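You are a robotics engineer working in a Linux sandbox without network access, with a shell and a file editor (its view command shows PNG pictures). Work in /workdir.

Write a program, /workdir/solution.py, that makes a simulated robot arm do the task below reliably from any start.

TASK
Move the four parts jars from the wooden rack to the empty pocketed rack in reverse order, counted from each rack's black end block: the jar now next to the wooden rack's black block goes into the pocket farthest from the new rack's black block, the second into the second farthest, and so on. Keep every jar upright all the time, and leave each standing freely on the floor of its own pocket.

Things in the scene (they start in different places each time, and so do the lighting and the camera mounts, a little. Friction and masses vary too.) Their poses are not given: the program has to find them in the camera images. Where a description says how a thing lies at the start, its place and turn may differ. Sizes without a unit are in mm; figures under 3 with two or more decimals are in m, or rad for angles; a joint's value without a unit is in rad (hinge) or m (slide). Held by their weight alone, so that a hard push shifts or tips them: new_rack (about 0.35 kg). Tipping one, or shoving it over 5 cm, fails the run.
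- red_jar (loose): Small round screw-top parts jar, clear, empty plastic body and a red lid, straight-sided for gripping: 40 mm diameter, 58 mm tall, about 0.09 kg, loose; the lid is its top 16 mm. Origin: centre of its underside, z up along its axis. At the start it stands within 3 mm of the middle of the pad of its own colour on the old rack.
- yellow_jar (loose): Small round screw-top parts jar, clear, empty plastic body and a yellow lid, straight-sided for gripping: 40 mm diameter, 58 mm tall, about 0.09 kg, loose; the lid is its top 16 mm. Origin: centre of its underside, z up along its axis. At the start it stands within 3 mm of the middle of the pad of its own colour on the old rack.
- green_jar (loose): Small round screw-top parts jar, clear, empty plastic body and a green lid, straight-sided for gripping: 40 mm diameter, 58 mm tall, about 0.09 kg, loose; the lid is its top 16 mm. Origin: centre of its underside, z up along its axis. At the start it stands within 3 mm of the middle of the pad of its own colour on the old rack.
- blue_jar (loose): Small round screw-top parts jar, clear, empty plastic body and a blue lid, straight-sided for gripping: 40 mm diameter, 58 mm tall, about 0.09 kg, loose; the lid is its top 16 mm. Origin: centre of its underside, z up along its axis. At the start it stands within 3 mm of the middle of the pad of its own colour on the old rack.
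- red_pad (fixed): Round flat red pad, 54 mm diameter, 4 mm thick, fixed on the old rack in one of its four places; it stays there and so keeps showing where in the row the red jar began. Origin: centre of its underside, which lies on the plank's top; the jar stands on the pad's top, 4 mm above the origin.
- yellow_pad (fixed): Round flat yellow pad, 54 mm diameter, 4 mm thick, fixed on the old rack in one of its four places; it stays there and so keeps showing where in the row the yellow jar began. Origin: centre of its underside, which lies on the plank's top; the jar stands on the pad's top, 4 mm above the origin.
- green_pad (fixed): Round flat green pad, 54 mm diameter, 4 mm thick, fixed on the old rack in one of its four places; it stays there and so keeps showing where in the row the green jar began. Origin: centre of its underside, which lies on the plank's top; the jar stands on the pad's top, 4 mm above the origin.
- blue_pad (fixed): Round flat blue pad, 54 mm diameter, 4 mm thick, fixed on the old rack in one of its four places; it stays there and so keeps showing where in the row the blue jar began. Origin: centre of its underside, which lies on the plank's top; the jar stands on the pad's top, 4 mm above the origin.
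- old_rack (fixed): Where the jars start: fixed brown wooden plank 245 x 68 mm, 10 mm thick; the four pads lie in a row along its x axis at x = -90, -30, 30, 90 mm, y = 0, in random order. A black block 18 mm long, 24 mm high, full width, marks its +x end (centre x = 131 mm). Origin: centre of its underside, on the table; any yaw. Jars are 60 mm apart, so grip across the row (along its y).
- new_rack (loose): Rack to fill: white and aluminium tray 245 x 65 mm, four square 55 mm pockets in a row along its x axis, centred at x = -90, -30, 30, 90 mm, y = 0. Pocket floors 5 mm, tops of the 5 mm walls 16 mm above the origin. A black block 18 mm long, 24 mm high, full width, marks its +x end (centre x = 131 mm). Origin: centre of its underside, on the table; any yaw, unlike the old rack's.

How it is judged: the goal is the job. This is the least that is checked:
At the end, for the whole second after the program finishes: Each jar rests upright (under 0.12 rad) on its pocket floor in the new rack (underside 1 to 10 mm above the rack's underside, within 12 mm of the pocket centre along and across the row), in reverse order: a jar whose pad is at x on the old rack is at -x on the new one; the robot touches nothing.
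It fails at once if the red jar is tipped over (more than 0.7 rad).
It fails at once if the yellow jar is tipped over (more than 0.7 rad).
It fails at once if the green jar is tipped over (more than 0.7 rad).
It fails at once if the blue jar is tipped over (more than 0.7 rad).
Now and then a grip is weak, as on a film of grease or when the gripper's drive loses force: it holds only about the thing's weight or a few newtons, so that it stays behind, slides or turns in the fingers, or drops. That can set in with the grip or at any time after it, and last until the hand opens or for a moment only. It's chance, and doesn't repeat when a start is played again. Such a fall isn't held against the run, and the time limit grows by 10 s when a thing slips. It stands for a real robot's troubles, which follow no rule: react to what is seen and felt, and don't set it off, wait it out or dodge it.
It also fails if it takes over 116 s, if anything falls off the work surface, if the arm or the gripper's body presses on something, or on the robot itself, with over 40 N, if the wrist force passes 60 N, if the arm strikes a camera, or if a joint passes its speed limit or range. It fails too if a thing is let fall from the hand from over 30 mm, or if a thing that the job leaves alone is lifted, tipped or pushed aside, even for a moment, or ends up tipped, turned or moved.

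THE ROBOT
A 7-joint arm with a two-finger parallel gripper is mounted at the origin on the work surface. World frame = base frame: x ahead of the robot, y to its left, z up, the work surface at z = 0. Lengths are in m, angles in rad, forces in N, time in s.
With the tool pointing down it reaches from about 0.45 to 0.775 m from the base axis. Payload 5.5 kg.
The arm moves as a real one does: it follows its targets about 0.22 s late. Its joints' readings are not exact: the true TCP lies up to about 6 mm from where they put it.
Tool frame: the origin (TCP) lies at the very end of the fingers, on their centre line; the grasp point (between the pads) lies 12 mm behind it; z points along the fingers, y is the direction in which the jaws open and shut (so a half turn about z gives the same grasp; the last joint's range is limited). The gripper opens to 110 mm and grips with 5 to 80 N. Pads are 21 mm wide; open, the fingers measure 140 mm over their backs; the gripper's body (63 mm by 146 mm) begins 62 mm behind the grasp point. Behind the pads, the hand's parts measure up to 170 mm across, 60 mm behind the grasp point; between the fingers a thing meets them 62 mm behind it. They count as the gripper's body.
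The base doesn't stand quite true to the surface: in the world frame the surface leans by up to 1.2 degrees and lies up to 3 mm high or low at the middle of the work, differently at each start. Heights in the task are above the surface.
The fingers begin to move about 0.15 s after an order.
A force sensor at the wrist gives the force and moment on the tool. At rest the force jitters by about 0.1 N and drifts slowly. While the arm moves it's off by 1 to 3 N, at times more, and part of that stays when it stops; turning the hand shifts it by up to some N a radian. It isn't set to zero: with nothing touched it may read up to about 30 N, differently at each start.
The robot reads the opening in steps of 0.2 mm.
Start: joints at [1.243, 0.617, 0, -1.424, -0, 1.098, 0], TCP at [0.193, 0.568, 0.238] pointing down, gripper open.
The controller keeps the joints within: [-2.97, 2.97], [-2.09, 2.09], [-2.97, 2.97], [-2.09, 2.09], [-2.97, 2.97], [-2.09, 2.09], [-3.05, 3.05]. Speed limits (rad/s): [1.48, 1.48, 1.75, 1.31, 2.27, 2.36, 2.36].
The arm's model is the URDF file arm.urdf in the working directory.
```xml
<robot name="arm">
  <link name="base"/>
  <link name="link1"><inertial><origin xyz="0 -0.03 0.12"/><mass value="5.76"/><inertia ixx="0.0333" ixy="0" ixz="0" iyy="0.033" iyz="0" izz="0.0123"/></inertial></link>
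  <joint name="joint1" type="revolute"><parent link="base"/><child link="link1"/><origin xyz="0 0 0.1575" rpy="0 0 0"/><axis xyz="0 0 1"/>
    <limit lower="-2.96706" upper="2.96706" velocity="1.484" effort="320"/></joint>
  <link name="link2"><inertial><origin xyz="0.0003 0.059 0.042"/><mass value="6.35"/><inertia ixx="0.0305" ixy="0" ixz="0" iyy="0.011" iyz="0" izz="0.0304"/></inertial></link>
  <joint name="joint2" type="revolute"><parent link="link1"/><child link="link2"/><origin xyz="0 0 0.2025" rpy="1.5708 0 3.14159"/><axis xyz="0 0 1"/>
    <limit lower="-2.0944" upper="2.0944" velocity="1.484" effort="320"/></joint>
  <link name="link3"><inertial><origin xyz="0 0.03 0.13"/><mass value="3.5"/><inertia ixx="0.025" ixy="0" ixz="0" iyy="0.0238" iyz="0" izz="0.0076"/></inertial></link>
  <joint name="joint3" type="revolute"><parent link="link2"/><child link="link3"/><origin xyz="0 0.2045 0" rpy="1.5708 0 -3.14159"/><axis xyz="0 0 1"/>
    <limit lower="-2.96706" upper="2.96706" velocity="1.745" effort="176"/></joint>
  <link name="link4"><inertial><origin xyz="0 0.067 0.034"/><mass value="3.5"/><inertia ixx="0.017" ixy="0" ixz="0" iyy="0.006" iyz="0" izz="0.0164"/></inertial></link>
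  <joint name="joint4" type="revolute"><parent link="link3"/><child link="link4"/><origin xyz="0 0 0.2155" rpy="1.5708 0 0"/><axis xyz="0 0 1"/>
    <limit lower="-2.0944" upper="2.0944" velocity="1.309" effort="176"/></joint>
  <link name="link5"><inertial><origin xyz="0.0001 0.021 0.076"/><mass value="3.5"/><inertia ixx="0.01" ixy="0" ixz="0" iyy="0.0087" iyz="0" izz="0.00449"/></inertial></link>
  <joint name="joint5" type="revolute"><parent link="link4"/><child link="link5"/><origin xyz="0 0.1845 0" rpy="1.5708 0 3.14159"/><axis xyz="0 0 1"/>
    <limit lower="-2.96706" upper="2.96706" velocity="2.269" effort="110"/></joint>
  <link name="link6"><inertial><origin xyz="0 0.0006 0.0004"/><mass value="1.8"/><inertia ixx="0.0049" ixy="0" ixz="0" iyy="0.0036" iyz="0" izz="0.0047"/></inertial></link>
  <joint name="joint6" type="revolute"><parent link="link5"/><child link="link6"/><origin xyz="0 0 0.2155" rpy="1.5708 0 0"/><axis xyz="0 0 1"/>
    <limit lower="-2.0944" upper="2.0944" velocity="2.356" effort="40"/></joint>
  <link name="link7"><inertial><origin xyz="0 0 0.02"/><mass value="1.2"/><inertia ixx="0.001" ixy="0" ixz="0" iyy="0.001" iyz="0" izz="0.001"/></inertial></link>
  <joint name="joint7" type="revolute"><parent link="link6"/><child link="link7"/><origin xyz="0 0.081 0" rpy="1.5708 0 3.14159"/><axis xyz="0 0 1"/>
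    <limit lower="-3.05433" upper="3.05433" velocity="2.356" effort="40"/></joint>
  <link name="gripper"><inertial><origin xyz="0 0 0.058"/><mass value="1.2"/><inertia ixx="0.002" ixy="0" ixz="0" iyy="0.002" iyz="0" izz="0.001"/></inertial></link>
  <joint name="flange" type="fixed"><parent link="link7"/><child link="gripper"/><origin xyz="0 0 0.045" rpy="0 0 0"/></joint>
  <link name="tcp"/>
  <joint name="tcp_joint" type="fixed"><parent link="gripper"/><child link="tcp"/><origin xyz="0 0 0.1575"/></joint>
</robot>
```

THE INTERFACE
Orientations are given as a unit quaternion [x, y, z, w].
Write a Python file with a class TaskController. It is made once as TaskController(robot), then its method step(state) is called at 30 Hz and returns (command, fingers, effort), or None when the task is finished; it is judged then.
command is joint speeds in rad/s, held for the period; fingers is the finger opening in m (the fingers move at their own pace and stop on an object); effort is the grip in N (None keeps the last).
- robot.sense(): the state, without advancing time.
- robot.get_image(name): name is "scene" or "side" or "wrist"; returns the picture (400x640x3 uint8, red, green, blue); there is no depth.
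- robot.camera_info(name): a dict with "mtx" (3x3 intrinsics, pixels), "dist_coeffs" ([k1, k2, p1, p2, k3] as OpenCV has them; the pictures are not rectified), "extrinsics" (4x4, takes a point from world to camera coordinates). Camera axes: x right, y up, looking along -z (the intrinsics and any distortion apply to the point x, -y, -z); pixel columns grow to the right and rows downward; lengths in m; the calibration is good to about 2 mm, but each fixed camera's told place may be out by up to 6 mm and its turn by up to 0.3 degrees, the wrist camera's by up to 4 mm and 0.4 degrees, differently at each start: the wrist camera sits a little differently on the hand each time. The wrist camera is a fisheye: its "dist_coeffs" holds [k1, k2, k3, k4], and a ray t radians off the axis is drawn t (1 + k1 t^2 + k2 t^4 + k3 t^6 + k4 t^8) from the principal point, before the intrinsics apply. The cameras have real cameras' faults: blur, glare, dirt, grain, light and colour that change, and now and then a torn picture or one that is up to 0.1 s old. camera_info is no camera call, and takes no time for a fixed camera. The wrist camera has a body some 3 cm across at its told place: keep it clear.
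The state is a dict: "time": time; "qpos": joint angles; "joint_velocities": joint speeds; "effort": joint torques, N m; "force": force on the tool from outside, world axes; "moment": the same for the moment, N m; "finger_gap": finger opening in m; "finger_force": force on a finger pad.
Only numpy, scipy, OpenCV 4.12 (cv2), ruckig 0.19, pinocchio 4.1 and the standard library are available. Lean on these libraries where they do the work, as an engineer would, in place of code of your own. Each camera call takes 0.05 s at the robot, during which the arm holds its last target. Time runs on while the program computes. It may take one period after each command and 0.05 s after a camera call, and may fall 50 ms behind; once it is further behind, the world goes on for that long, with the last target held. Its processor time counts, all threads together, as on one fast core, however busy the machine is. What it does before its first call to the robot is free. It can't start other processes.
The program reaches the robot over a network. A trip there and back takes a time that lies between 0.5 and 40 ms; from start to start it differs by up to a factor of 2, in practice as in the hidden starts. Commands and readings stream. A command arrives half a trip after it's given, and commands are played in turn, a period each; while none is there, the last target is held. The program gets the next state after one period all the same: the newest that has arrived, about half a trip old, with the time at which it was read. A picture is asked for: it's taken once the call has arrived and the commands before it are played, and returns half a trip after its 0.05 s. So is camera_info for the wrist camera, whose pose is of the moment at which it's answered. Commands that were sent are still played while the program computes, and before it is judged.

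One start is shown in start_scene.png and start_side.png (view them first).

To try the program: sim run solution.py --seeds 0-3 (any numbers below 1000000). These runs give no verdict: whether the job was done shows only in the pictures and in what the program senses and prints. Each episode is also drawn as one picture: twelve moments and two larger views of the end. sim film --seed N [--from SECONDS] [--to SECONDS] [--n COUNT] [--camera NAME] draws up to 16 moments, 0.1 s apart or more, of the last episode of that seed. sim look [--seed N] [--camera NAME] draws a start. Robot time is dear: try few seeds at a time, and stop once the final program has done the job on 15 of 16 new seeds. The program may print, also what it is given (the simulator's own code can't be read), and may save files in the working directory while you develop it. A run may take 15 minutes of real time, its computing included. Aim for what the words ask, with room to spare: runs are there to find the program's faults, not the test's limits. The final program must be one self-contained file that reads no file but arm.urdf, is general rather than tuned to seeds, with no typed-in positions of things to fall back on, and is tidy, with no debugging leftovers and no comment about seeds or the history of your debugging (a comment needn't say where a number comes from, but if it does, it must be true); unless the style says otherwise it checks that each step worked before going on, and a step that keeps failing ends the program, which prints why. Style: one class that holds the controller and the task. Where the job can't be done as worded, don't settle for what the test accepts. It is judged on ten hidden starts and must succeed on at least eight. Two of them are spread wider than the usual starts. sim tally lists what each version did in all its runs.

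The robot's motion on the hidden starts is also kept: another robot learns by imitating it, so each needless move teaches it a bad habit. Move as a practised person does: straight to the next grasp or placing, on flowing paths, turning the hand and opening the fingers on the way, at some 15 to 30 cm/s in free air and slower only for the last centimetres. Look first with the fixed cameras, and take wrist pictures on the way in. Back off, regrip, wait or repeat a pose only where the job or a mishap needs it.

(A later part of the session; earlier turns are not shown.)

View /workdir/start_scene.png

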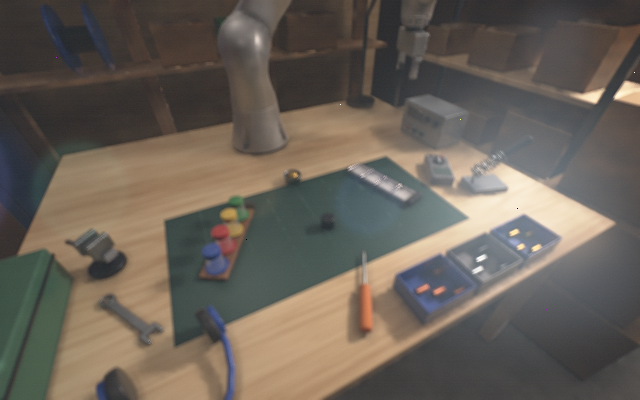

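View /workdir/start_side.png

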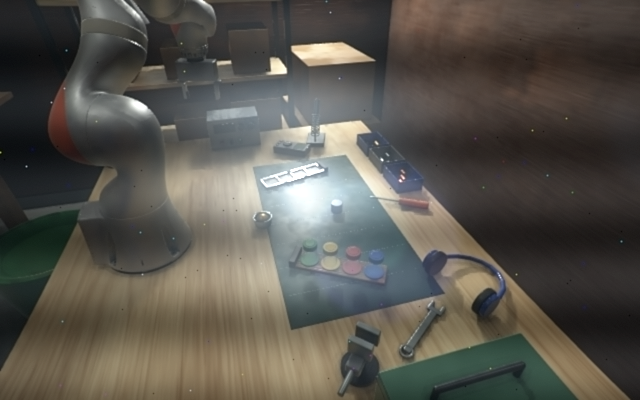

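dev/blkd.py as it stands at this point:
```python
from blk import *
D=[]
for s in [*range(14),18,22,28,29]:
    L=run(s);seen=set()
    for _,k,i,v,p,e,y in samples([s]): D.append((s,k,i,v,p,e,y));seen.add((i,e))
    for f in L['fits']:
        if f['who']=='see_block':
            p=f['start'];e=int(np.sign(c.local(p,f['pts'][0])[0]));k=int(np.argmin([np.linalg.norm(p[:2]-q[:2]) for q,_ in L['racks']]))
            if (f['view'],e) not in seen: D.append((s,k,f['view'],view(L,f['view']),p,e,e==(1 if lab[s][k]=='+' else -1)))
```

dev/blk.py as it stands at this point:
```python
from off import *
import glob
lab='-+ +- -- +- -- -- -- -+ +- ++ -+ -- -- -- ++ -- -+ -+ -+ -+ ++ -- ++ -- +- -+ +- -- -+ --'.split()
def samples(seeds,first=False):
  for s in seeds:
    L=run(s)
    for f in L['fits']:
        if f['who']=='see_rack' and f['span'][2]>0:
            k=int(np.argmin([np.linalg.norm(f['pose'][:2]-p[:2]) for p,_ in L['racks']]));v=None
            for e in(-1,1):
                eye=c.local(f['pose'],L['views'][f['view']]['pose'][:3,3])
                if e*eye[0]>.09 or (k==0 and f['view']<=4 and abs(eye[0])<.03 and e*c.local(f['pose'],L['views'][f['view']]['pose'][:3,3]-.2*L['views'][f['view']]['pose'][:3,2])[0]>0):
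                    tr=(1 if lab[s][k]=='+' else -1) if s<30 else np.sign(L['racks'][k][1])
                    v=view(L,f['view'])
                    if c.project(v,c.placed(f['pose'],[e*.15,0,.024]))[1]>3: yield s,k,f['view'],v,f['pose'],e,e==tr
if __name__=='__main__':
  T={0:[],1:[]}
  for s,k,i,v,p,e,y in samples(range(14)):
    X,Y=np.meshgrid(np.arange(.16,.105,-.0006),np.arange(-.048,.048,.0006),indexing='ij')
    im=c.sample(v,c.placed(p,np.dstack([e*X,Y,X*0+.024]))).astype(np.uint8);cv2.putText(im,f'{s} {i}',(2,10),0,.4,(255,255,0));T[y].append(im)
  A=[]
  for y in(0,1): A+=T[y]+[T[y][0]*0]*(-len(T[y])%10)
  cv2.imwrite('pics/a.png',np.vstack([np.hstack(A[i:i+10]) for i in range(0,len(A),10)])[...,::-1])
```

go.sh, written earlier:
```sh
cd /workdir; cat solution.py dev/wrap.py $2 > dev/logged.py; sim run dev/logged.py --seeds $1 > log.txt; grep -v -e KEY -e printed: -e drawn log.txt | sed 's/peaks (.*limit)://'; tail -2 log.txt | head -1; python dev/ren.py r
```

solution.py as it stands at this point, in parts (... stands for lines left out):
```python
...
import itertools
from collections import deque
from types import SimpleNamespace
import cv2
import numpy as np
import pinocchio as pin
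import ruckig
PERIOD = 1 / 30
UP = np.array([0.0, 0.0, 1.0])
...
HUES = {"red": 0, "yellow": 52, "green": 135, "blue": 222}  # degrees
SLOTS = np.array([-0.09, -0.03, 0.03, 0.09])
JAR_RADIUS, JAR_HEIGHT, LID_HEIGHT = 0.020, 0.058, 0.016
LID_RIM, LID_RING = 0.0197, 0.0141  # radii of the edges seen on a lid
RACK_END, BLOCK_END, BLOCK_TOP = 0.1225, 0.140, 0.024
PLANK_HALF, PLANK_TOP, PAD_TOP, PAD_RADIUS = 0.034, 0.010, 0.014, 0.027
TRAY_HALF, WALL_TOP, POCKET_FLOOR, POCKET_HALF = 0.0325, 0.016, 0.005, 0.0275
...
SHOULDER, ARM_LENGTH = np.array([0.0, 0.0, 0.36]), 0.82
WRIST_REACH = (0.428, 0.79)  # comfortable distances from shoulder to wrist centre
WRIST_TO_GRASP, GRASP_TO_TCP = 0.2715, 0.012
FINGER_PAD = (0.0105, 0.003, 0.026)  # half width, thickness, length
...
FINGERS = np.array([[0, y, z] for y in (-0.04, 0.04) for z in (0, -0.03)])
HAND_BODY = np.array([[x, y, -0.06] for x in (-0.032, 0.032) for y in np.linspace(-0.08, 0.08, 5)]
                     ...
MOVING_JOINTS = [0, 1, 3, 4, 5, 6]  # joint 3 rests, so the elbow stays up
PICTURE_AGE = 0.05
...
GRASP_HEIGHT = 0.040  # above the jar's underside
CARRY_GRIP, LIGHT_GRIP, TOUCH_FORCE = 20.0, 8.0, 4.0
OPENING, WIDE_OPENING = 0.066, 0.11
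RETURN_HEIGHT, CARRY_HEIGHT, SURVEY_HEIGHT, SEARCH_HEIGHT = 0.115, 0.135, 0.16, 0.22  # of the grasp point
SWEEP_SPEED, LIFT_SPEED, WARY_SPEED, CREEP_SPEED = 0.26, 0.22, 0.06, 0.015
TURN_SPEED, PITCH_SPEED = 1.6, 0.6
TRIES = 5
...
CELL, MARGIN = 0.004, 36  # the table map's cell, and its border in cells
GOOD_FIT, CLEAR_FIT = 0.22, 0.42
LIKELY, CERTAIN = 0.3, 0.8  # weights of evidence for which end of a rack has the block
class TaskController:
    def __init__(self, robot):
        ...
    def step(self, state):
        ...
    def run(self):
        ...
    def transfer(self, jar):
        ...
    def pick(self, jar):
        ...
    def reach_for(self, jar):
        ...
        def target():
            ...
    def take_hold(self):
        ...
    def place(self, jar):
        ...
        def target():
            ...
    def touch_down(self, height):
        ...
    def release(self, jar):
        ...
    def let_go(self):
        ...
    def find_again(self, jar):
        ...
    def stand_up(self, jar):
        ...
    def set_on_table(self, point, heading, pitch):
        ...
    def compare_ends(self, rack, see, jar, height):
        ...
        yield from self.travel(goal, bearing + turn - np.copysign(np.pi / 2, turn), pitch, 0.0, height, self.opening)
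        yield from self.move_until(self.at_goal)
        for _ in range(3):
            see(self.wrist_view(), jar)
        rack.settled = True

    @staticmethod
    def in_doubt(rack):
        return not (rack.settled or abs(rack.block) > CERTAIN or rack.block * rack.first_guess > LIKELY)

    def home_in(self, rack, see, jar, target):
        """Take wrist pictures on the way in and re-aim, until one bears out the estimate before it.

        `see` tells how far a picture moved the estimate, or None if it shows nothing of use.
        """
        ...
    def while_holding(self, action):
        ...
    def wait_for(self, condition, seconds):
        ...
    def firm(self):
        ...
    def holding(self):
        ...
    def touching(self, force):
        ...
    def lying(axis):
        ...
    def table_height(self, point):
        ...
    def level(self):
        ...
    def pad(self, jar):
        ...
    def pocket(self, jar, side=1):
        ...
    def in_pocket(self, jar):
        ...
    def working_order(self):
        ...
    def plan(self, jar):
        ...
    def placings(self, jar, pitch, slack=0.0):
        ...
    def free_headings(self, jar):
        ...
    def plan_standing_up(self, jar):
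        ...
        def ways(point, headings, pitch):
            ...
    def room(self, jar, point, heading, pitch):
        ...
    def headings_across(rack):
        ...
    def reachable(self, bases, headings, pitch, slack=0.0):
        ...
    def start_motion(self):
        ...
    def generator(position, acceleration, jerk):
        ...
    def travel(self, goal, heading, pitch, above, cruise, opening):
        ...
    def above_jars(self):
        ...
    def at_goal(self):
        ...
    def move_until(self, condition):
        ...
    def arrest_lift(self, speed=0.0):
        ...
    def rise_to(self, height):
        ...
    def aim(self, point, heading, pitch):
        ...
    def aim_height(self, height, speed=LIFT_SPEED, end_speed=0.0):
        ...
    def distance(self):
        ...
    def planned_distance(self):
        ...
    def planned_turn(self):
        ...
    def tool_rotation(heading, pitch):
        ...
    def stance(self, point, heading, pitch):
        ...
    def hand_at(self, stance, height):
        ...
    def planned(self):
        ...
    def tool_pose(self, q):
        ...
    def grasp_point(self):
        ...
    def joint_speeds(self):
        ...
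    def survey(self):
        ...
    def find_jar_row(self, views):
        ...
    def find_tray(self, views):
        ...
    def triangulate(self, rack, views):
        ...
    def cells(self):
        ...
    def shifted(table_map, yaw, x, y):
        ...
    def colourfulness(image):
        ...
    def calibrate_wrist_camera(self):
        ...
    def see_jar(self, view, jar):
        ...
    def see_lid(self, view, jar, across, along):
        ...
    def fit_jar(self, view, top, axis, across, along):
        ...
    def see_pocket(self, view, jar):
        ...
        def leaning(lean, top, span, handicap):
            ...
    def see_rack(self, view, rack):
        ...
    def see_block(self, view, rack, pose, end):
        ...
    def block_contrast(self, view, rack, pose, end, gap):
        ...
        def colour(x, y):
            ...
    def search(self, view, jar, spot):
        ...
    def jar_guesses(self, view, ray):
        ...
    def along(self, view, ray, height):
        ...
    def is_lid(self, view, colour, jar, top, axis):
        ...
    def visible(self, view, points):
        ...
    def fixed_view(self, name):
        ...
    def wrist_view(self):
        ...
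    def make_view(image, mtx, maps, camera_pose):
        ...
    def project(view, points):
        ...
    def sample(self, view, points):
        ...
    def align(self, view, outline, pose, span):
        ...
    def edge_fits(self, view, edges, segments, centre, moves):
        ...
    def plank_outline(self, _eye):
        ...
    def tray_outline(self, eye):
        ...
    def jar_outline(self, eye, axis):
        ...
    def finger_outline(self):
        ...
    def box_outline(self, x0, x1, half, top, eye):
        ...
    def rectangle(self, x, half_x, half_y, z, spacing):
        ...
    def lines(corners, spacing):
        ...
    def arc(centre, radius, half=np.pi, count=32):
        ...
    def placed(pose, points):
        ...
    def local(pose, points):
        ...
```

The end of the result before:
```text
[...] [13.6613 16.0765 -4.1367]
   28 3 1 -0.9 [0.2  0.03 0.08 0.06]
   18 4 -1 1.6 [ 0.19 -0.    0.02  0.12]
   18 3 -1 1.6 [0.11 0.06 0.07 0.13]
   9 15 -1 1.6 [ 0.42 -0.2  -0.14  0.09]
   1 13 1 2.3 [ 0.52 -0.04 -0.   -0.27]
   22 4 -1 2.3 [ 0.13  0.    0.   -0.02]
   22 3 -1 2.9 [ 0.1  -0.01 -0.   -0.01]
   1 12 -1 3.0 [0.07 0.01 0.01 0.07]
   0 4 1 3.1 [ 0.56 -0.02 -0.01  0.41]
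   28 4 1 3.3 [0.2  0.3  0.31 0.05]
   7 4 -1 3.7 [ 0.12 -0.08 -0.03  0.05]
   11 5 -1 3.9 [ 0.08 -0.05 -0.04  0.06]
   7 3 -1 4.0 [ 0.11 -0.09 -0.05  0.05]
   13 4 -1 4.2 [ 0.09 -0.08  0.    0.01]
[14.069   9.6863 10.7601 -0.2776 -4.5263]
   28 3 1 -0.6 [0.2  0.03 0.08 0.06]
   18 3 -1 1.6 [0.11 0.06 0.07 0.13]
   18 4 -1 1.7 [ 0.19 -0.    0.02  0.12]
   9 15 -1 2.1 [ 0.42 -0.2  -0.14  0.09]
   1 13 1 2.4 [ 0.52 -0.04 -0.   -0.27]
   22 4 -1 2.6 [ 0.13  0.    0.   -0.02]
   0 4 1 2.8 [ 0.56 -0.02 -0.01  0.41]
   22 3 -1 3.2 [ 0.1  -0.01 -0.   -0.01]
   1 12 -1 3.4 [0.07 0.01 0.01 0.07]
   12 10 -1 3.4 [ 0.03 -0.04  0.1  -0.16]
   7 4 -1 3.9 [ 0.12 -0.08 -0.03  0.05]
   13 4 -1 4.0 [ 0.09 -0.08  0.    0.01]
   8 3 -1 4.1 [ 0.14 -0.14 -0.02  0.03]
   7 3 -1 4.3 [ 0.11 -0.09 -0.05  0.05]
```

```bash
cd /workdir && cat dev/ed.py dev/probe.py dev/wrap.py dev/go.sh dev/off.py; grep -n "block\b\|first_guess" solution.py dev/kin*.py dev/sumr.py
```

```text
import re
class Ed:
    def __init__(s): s.t=open('/workdir/solution.py').read()
    def rep(s,a,b):
        assert s.t.count(a)==1,(s.t.count(a),a);s.t=s.t.replace(a,b)
    def fn(s,name,new):
        m=re.search(r'(    @staticmethod\n)?    def %s\(.*?\n(?=\n    (def|@|#)|\Z)'%name,s.t,re.S);assert m,name
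        s.t=s.t[:m.start()]+(new.strip('\n')+'\n' if new else '')+s.t[m.end()+(0 if new else 1):]
    def save(s): open('/workdir/solution.py','w').write(s.t)
import numpy as np, pickle, os, time
class TaskController:
    def __init__(s, robot):
        s.r=robot
    def step(s, st):
        d={'state':st}
        for n in ('scene','side','wrist'):
            d[n]=[s.r.get_image(n) for _ in range(3 if n!='wrist' else 1)]
            d[n+'_info']=s.r.camera_info(n)
        np.set_printoptions(precision=4,suppress=True)
        key='%.5f'%np.array(d['scene_info']['extrinsics'])[0,3]
        print('KEY',key, s.r.sense()['time'])
        pickle.dump(d,open('/workdir/data/p_%s.pkl'%key,'wb'))
        return None

import pickle,sys,time as _t
_Base=TaskController
class TaskController(_Base):
    def __init__(s,robot):
        np.set_printoptions(precision=1,suppress=True,linewidth=200)
        s.L=dict(st=[],pl=[],views=[],fits=[],ev=[]);super().__init__(robot)
        s.key='%.5f'%robot.camera_info('scene')['extrinsics'][0,3];print('KEY',s.key)
    def ev(s,*a): s.L['ev'].append('%.2f '%s.state['time']+' '.join(str(x) for x in a))
    def dump(s): pickle.dump(s.L,open('/workdir/data/r_%s.pkl'%s.key,'wb'))
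    def step(s,st):
        try: r=super().step(st)
        except Exception:
            s.dump();raise
        s.L['st'].append(st);s.L['pl'].append(np.r_[s.planned()[0],s.grasp_point(),s.opening])
        if s.touching(40): s.dump()
        if r is None: s.L['racks']=[(k.pose,k.block) for k in(s.old,s.new)];s.L['jars']=[vars(j) for j in s.jars];s.L['end']=[s.robot.get_image(n) for n in('scene','side','wrist')];s.L['info']=[s.robot.camera_info(n) for n in('scene','side')];s.dump()
        return r
    def make_view(s,*a):
        v=_Base.make_view(*a);v.id=len(s.L['views']);s.L['views'].append(dict(image=v.image.astype(np.uint8),matrix=v.matrix,pose=a[3].copy(),mtx=a[1],t=s.state['time']));return v
    def align(s,view,o,pose,span):
        p,f=super().align(view,o,pose,span);who=sys._getframe(1).f_code.co_name
        s.L['fits'].append(dict(view=view.id,who=who,pts=s.placed(p,o.mean(1)),fit=f,pose=p,start=pose,span=span))
        if who not in('triangulate','fit_jar','jar_guesses'): s.ev('v%d'%view.id,who,len(o),p*1e3,(p-pose)*1e3,'%.2f'%f)
        if who=='jar_guesses': s.L['fits'].pop()
        return p,f
    def survey(s):
        super().survey();s.ev('survey %.2f %.2f'%(s.old.block,s.new.block),[j.name for j in s.jars])
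    def pick(s,j):
        s.ev('pick',j.name);r=yield from super().pick(j);s.ev('picked',r,np.degrees(s.sweep.now.current_position[2:]),'%.4f %.1f'%(s.state['finger_gap'],s.state['finger_force']));return r
    def see_pocket(s,v,j):
        r=super().see_pocket(v,j);s.ev('inhand',j.in_hand*1e3,'%.2f'%(j.pitch-s.sweep.now.current_position[3]),r and round(r*1e3,1),'%.2f %.2f'%(s.old.block,s.new.block));return r
    def fit_jar(s,v,*a):
        f,b=super().fit_jar(v,*a);who=sys._getframe(1).f_code.co_name;s.L['fits'][-1]['who']=who
        if who=='see_lid' or(who=='leaning' and a[2]<.01 and a[1][2]>.9999): s.ev('v%d'%v.id,who,b*1e3,(b+a[1]*.058-a[0])*1e3,'%.2f'%f)
        else: s.L['fits'].pop()
        return f,b
    def search(s,v,j,p):
        r=super().search(v,j,p);s.ev('v%d search'%v.id,r,j.base*1e3,j.axis*100);s.L.setdefault('search',[]).append((v.id,j.name,j.slot,s.old.pose,s.new.pose,p));s.dump();return r
    def touch_down(s,h):
        r=yield from super().touch_down(h);s.ev('touch',r,'%.1f'%((s.grasp_point()[2]-h)*1e3));return r
    def find_again(s,j):
        s.ev('LOST',s.grasp_point()*1e3);s.dump();return (yield from super().find_again(j))
    def arrest_lift(s,*a):
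        s.ev('ARREST');super().arrest_lift(*a)
cd /workdir; cat solution.py dev/wrap.py $2 > dev/logged.py; sim run dev/logged.py --seeds $1 > log.txt; grep -v -e KEY -e printed: -e drawn log.txt | sed 's/peaks (.*limit)://'; tail -2 log.txt | head -1; python dev/ren.py r
import sys,os;sys.path[:0]=['/workdir','/workdir/dev'];os.chdir('/workdir')
from common import *
import solution as S
from solution import *
c=TaskController(None)
ID=cv2.initUndistortRectifyMap(np.eye(3),np.zeros(5),None,np.eye(3),(640,400),cv2.CV_16SC2)
def run(s): return pickle.load(open(f'/workdir/data/r{s}.pkl','rb'))
def view(L,i): v=L['views'][i];return c.make_view(v['image'],v['mtx'],ID,v['pose'])
solution.py:56:LIKELY, CERTAIN = 0.3, 0.8  # weights of evidence for which end of a rack has the block
solution.py:262:        """Settle where the block is by looking across the rack, which shows both ends at once."""
solution.py:263:        print("It is not clear which end has the black block; taking a better look.")
solution.py:274:        return not (rack.settled or abs(rack.block) > CERTAIN or rack.block * rack.first_guess > LIKELY)
solution.py:333:        x = -side * jar.slot * np.sign(self.old.block) * np.sign(self.new.block)
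solution.py:366:        While a block's end is in doubt the mirrored pocket must be in reach too. To check the new
solution.py:367:        rack's block the camera should be over that rack's end, or the held jar hides it.
solution.py:574:            rack.block = 0.0  # evidence that the block is at the pose's +x end rather than at -x
solution.py:575:            rack.seen = rack.settled = False  # seen by the wrist camera; block's end decided
solution.py:577:            rack.first_guess = np.sign(rack.block)
solution.py:632:                block = self.box_outline(end * RACK_END, end * BLOCK_END, rack.half, BLOCK_TOP, eye)
solution.py:633:                block = block[np.abs(block.mean(1)[:, 0]) > RACK_END + 0.003]
solution.py:634:                _, fit = self.align(view, block, pose, [0.001, 0.001, 0, 0])
solution.py:636:                rack.block += end * (fit + trust * (0.5 * greyness + 0.25 * darkness)) / 2
solution.py:735:                self.see_block(view, rack, pose, end)
solution.py:742:    def see_block(self, view, rack, pose, end):
solution.py:743:        """Weigh up a block at one end. It has an outline and, unlike a shadow, is greyer than all round it."""
solution.py:751:            rack.block += end * np.clip(3 * fit + 4 * greyness - 0.87, -1.2, 1.2)
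solution.py:754:        """How much greyer and darker the corners of a block's place are than four patches of table by them."""
dev/kin.py:7:        s.old,s.new=[SimpleNamespace(pose=p+s.rng.uniform(-1,1,4)*[.01,.01,.004,.05],true=p,block=s.rng.choice([.1,1]),first_guess=1,seen=False,settled=False) for p in s.P]
dev/kin.py:10:        ch=0 if r.seen else 1;r.pose=r.true;r.block+=s.rng.choice([.01,.5]);r.seen=True;return ch
dev/sumr.py:7:    print(s,'views',len(L['views']),'survey',g('survey',2),g('survey',3),'blk',' '.join(g('see_block')),'| minfit rack',min(g('see_rack')),'lid',min(g('see_lid')),'hand',min(g('leaning'),default=''),'| touch',' '.join(g('touch')),'| lean',set(g('inhand',-4)),'pitch',[re.search(r'(\S+) *\]',e)[1] for e in ev if 'picked' in e])
```

```bash
cd /workdir/dev && python - <<'P'
from ed import *
e=Ed()
e.rep('''            rack.block = 0.0  # evidence that the block is at the pose's +x end rather than at -x
            rack.seen = rack.settled = False  # seen by the wrist camera; block's end decided
            self.triangulate(rack, views)
            rack.first_guess = np.sign(rack.block)
''','''            rack.block = 0.0  # evidence that the block is at the pose's +x end rather than at -x
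            rack.seen = rack.settled = False  # seen by the wrist camera; block's end decided
            self.triangulate(rack, views)
            rack.first_guess, rack.sightings = rack.block, {}
''')
e.rep("rack.block * rack.first_guess > LIKELY)","rack.block * np.sign(rack.first_guess) > LIKELY)")
e.rep('''    def in_doubt(rack):
''','''    def in_doubt(rack):
        """It takes more evidence to overturn the fixed cameras' guess at the block than to accept it."""
''')
e.rep('''            rack.block += end * np.clip(3 * fit + 4 * greyness - 0.87, -1.2, 1.2)
''','''            weight = min(3 * fit + 4 * greyness - 0.87, 8 * fit - 1)  # blurred colours can mix to grey too
            rack.sightings.setdefault(end, []).append(end * np.clip(weight, -1, 1))
            rack.block = rack.first_guess + sum(map(np.mean, rack.sightings.values()))
''')
e.save()
P
cat > t9.py <<'P'
from blkd import *
L=run(1005)
for f in L['fits']:
    if f['who']=='see_block': D.append((1005,0,f['view'],view(L,f['view']),f['start'],-1,False))
for i in(14,15):
    f=[f for f in L['fits'] if f['who']=='see_rack' and f['view']==i][0];D.append((1005,i-14,i,view(L,i),f['pose'],1,True))
R=[];c.jars=[]
for s,k,i,v,p,e,y in D:
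    r=SimpleNamespace(half=[PLANK_HALF,TRAY_HALF][k],block=0,first_guess=0,sightings={});c.see_block(v,r,p,e);R.append((round(float(r.block*e*(1 if y else -1)),2),s,i,bool(y)))
print(len(R),sorted(R)[:25],R[-4:])
P
python t9.py; cat ren.py; cd ..; sim run dev/probe.py --seeds 30-69 > log.txt; python dev/ren.py s; tail -3 log.txt; ls data | grep -c '^s'
```

```text
96 [(-0.15, 28, 3, True), (-0.07, 29, 5, True), (-0.04, 29, 3, True), (-0.0, 29, 4, True), (0.25, 29, 15, True), (0.28, 18, 3, False), (0.3, 18, 4, False), (0.41, 9, 15, False), (0.47, 22, 4, False), (0.52, 1, 13, True), (0.58, 28, 4, True), (0.61, 22, 3, False), (0.63, 1, 12, False), (0.64, 1005, 4, False), (0.7, 1005, 3, False), (0.71, 0, 4, True), (0.71, 28, 7, True), (0.73, 28, 6, True), (0.8, 7, 4, False), (0.83, 11, 5, False), (0.88, 7, 3, False), (0.91, 13, 4, False), (0.93, 4, 14, False), (0.93, 28, 9, False), (0.94, 4, 5, False)] [(0.7, 1005, 3, False), (0.64, 1005, 4, False), (1.0, 1005, 14, True), (1.0, 1005, 15, True)]
import re,os,sys
t=open('/workdir/log.txt').read();p=sys.argv[1]
for s,k in re.findall(r'seed (\d+):.*?KEY (\S+)',t,re.S):
    if os.path.exists(f'/workdir/data/{p}_{k}.pkl'): os.rename(f'/workdir/data/{p}_{k}.pkl',f'/workdir/data/{p}{s}.pkl')
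  printed:
    KEY -0.20885 0.4417
40 run
30
```

```bash
cd /workdir && python dev/ren.py p && for s in $(seq 30 69); do mv data/p$s.pkl data/s$s.pkl; done; cd dev; cat > t10.py <<'P'
from blk import *
class Rb:
    def __init__(s,d): s.d=d;s.i=0
    def get_image(s,n): s.i+=1;return s.d[n][s.i%2]
    def camera_info(s,n): return s.d[n+'_info']
T=[]
for s in range(30,70):
    c.robot=Rb(load(s));c.survey();V=[c.fixed_view(n) for n in('scene','side')]
    for k,r in enumerate((c.old,c.new)):
        X,Y=np.meshgrid(np.arange(-.18,.18,.001),np.arange(-.05,.05,.001))
        ims=[c.sample(v,c.placed(r.pose,np.dstack([X*np.sign(r.block),Y,X*0+.014]))) for v in V]
        im=np.ascontiguousarray((255*(np.vstack(ims)/255)**.7).astype(np.uint8));cv2.putText(im,f'{s} {k} {r.block:.2f}',(2,12),0,.45,(255,255,0));T.append((abs(r.block),im))
T=[t[1] for t in sorted(T,key=lambda t:t[0])]
for j in range(3):
    A=T[j*28:j*28+28];cv2.imwrite(f'pics/g{j}.png',np.vstack([np.hstack(A[i:i+4]) for i in range(0,len(A),4)])[...,::-1])
P
python t10.py; python - <<'P'
from blkd import *
c.jars=[]
for s,k,i,v,p,e,y in D:
  if s in(28,29):
    r=SimpleNamespace(half=[PLANK_HALF,TRAY_HALF][k],block=0,first_guess=0,sightings={});c.see_block(v,r,p,e);print(s,k,i,y,round(r.block*e,2),c.block_contrast(v,r,p,e,.003).min(0).round(2))
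P
```

View /workdir/pics/g0.png

View /workdir/pics/g1.png

View /workdir/pics/g2.png

```text
28 0 3 True -0.15 [0.03 0.02]
28 0 4 True 0.58 [0.3  0.01]
28 1 9 False -0.93 [-0.02 -0.08]
28 1 10 False -1.0 [-0.24 -0.01]
28 1 11 False -1.0 [-0.21  0.01]
28 0 19 False -1.0 [-0.07 -0.09]
28 0 5 True 1.0 [ 0.4  -0.08]
28 0 5 False -1.0 [-0.22 -0.09]
28 0 6 True 0.73 [ 0.4  -0.07]
28 0 6 False -1.0 [-0.19 -0.16]
28 0 7 True 0.71 [ 0.38 -0.07]
28 0 7 False -1.0 [-0.26 -0.14]
29 0 3 True -0.04 [0.56 0.05]
29 0 4 True -0.0 [0.58 0.09]
29 1 5 True -0.07 [ 0.6  -0.08]
29 0 14 False -1.0 [-0.16  0.16]
29 1 15 True 0.25 [ 0.45 -0.04]
```

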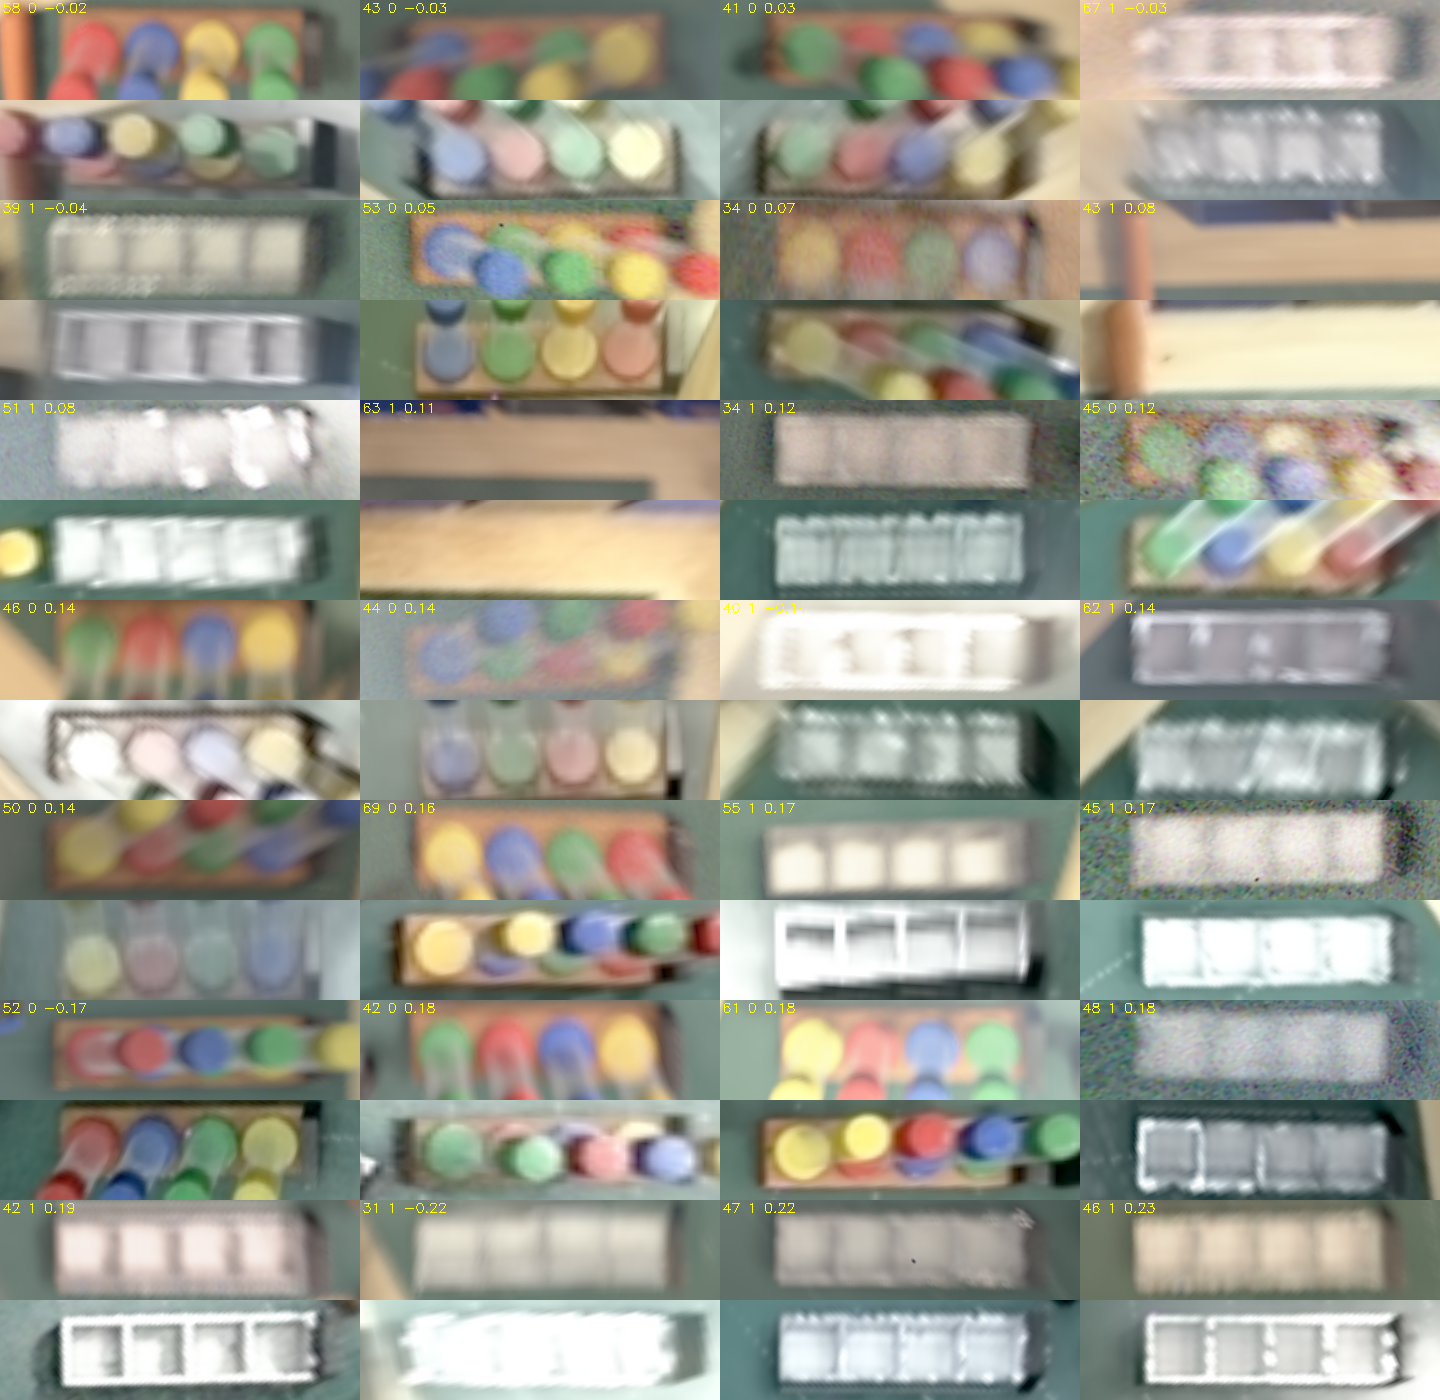

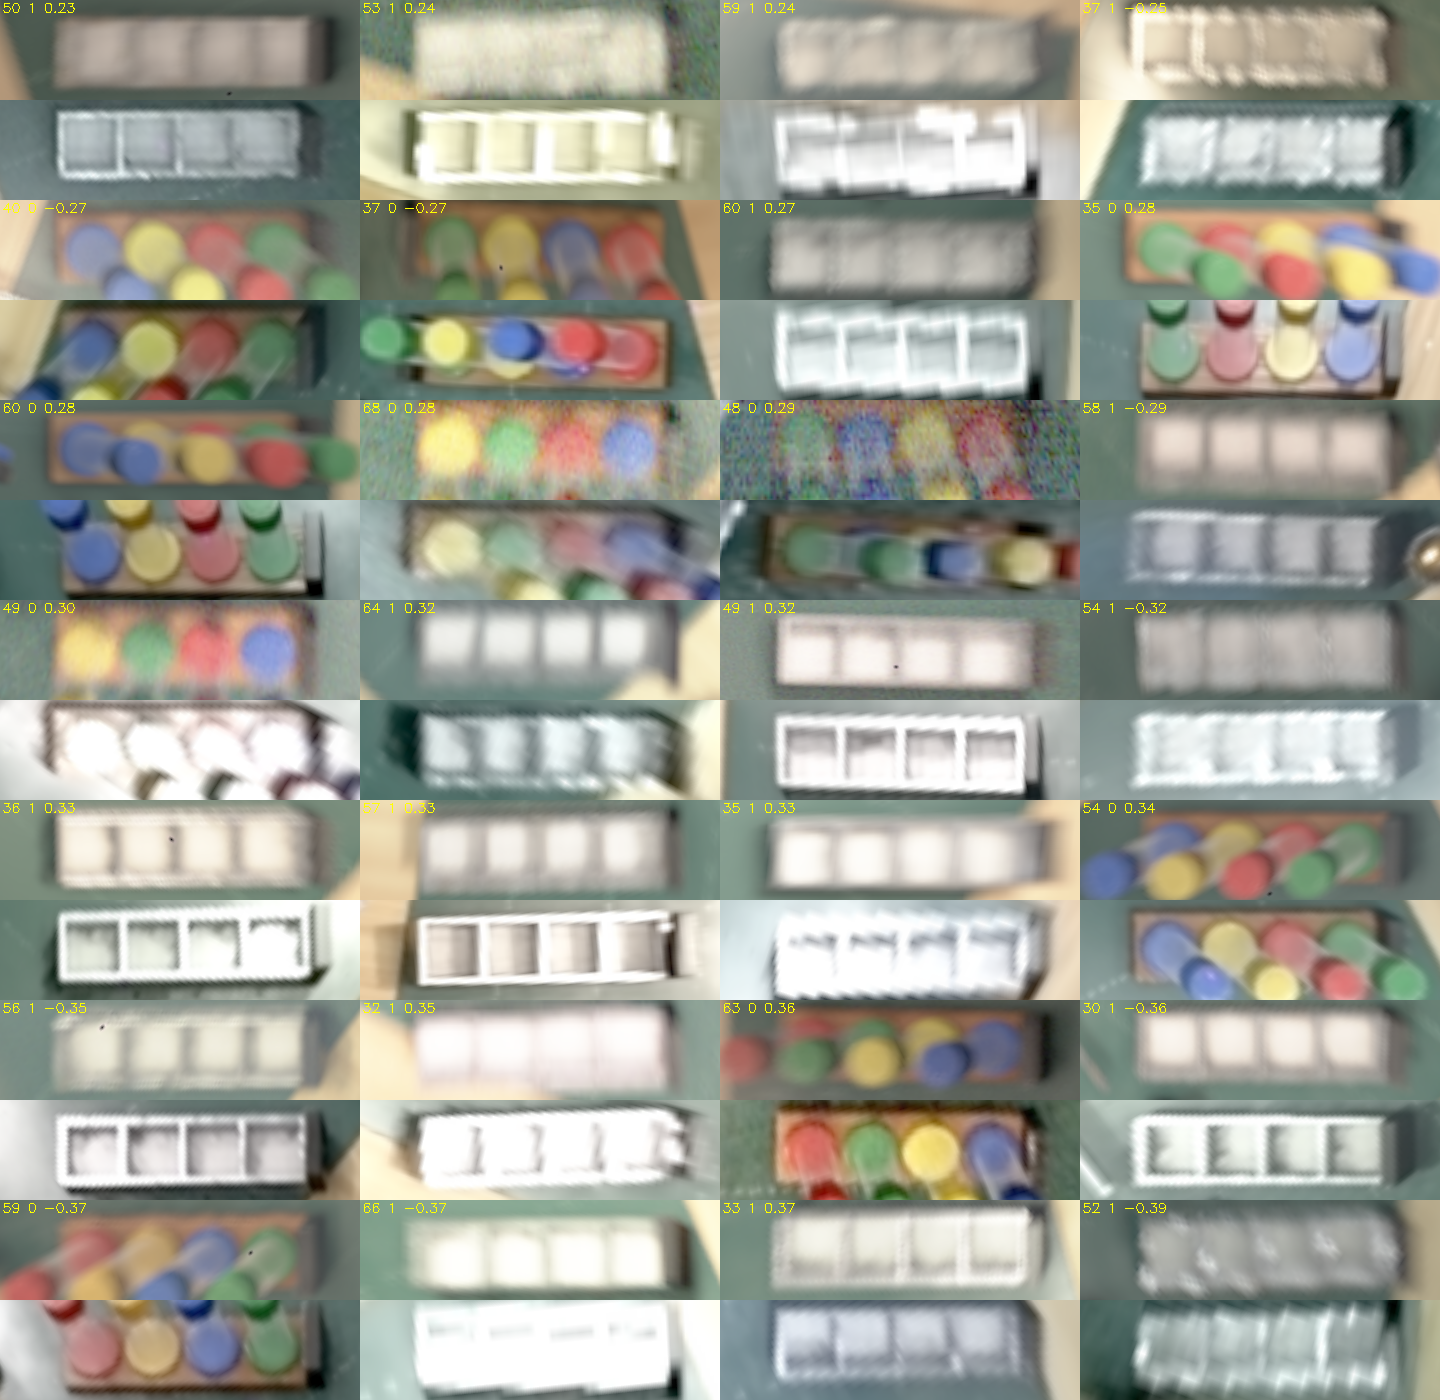

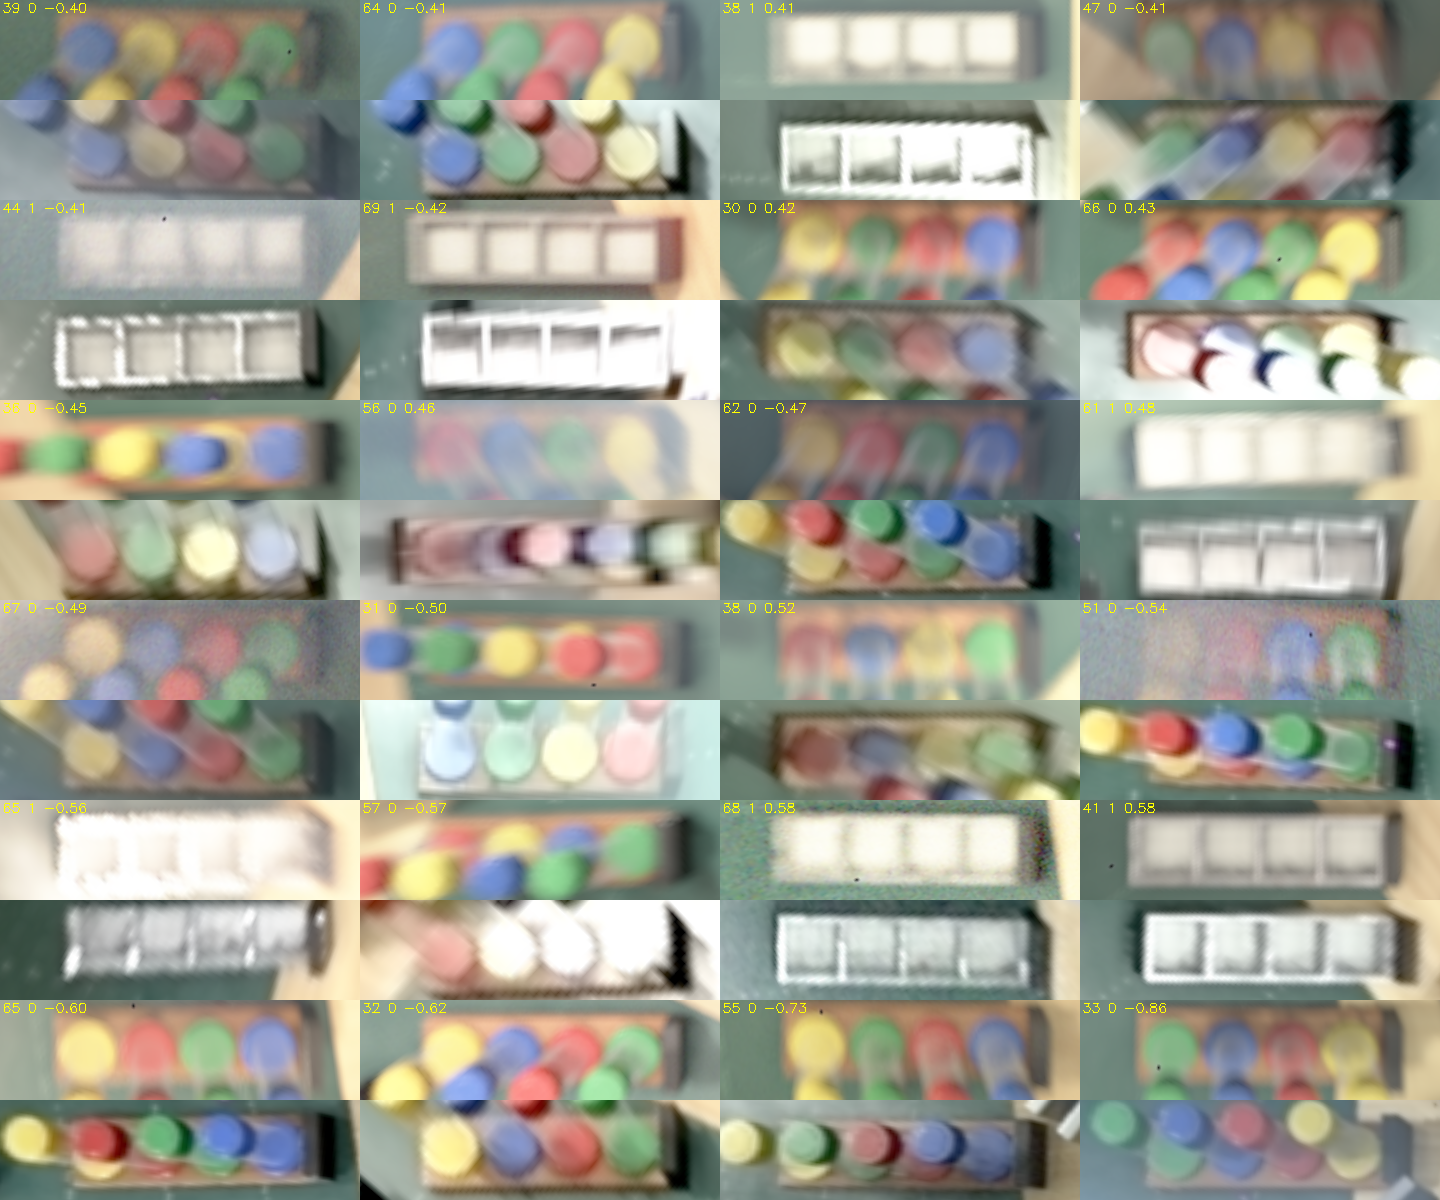

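```bash
cd /workdir/dev; cat > t11.py <<'P'
from blk import *
class Rb:
    def __init__(s,d): s.d=d;s.i=0
    def get_image(s,n): s.i+=1;return s.d[n][s.i%2]
    def camera_info(s,n): return s.d[n+'_info']
from multiprocessing import Pool
yaws=np.radians(np.arange(0,180,4));cells=c.cells()
def one(s):
    c.robot=Rb(load(s));V=[(c.fixed_view('scene'),1.),(c.fixed_view('side'),.6)];old,_=c.find_jar_row(V)
    sides=[[((x,k*.024),(x,k*.042)) for x in np.linspace(-.105,.105,8)] for k in(-1,1)]+[[((k*.108,y),(k*.132,y)) for y in(-.016,0,.016)] for k in(-1,1)]
    out={}
    for nm,f in dict(min=lambda r:np.log(r.min(2)+25),sat=lambda r:2*np.log(r.min(2)+25)-np.log(r.max(2)+25)).items():
        S=np.zeros((4,len(yaws),len(cells)),np.float32)
        for v,t in V:
            w=cv2.blur(f(c.sample(v,c.table+UP*.012)),(3,3))
            for j,yaw in enumerate(yaws):
                for k,sd in enumerate(sides):
                    for a,b in sd: S[k,j]+=t*(c.shifted(w,yaw,*a)-c.shifted(w,yaw,*b)).clip(-.3,.3).ravel()/len(sd)
        S[:,:,np.linalg.norm(cells-old[:3],axis=1)<.09]=0
        for n2,sc in dict(old=(8*S[:2].sum(0)+3*S[2:].sum(0))/22,eq=S.mean(0),mix=(S.mean(0)+S.min(0))/2).items():
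            P=[];sc=sc.copy()
            for _ in range(3):
                j,i=np.unravel_index(sc.argmax(),sc.shape);p=np.r_[cells[i],yaws[j]];val=sc[j,i]
                fit=0
                for v,t in V:
                    eye=c.local(p,v.eye);fit+=c.align(v,np.vstack([c.tray_outline(eye),c.box_outline(-RACK_END,RACK_END,TRAY_HALF,WALL_TOP,eye)]),p,[.016,.016,0,.07])[1]/2
                P.append((p,val,fit));sc[:,np.linalg.norm(cells-p[:3],axis=1)<.09]=0
            out[nm+n2]=P
    return out
if __name__=='__main__':
    R=Pool(4).map(one,range(70));pickle.dump(R,open('data/tray.pkl','wb'))
    for k in R[0]:
        M=[];F=[]
        for s,o in enumerate(R):
            true=max((q for P in o.values() for q in P),key=lambda q:q[2]+.3*q[1])[0]
            t=[q for q in o[k] if np.linalg.norm(q[0][:2]-true[:2])<.03];f=[q for q in o[k] if np.linalg.norm(q[0][:2]-true[:2])>=.03]
            if not t: M.append((-9,s,0));continue
            M.append((round(float(t[0][1]-max(q[1] for q in f)),2),s,round(float(t[0][1]),2)));F.append((round(t[0][2]-max(q[2] for q in f),2),s,round(t[0][2],2)))
        print(k,sorted(M)[:7],min(m[2] for m in M),'\n    fit',sorted(F)[:6])
P
OMP_NUM_THREADS=1 python t11.py
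```

```text
minold [(-0.01, 43, 0.35), (0.01, 63, 0.33), (0.02, 18, 0.34), (0.02, 38, 0.34), (0.02, 67, 0.34), (0.03, 39, 0.37), (0.03, 59, 0.4)] 0.32 
    fit [(0.0, 63, 0.29), (0.01, 59, 0.33), (0.04, 65, 0.33), (0.04, 67, 0.34), (0.05, 64, 0.34), (0.06, 7, 0.37)]
mineq [(-9, 63, 0), (0.0, 13, 0.37), (0.03, 9, 0.37), (0.04, 43, 0.35), (0.04, 67, 0.33), (0.05, 39, 0.4), (0.06, 40, 0.33)] 0 
    fit [(0.02, 59, 0.33), (0.07, 7, 0.37), (0.07, 11, 0.38), (0.07, 20, 0.37), (0.07, 35, 0.41), (0.07, 52, 0.35)]
minmix [(-9, 63, 0), (0.02, 13, 0.32), (0.02, 65, 0.26), (0.05, 67, 0.26), (0.07, 9, 0.3), (0.07, 38, 0.28), (0.07, 40, 0.28)] 0 
    fit [(0.08, 59, 0.33), (0.1, 13, 0.36), (0.1, 67, 0.34), (0.11, 11, 0.38), (0.11, 43, 0.42), (0.12, 19, 0.4)]
satold [(-9, 63, 0), (0.05, 38, 0.36), (0.05, 66, 0.41), (0.06, 26, 0.4), (0.08, 42, 0.44), (0.08, 57, 0.45), (0.09, 14, 0.43)] 0 
    fit [(0.02, 59, 0.33), (0.04, 64, 0.34), (0.06, 35, 0.4), (0.07, 11, 0.38), (0.07, 52, 0.35), (0.08, 67, 0.34)]
sateq [(-9, 63, 0), (0.04, 13, 0.4), (0.05, 40, 0.36), (0.07, 9, 0.38), (0.07, 52, 0.42), (0.07, 66, 0.42), (0.08, 43, 0.36)] 0 
    fit [(0.02, 59, 0.33), (0.04, 64, 0.34), (0.06, 35, 0.4), (0.08, 52, 0.35), (0.09, 60, 0.4), (0.11, 14, 0.37)]
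satmix [(-9, 63, 0), (0.06, 40, 0.31), (0.07, 9, 0.3), (0.09, 13, 0.37), (0.09, 65, 0.31), (0.09, 69, 0.35), (0.1, 38, 0.31)] 0 
    fit [(0.08, 59, 0.33), (0.11, 32, 0.37), (0.12, 14, 0.37), (0.12, 19, 0.4), (0.13, 60, 0.4), (0.14, 1, 0.42)]
```

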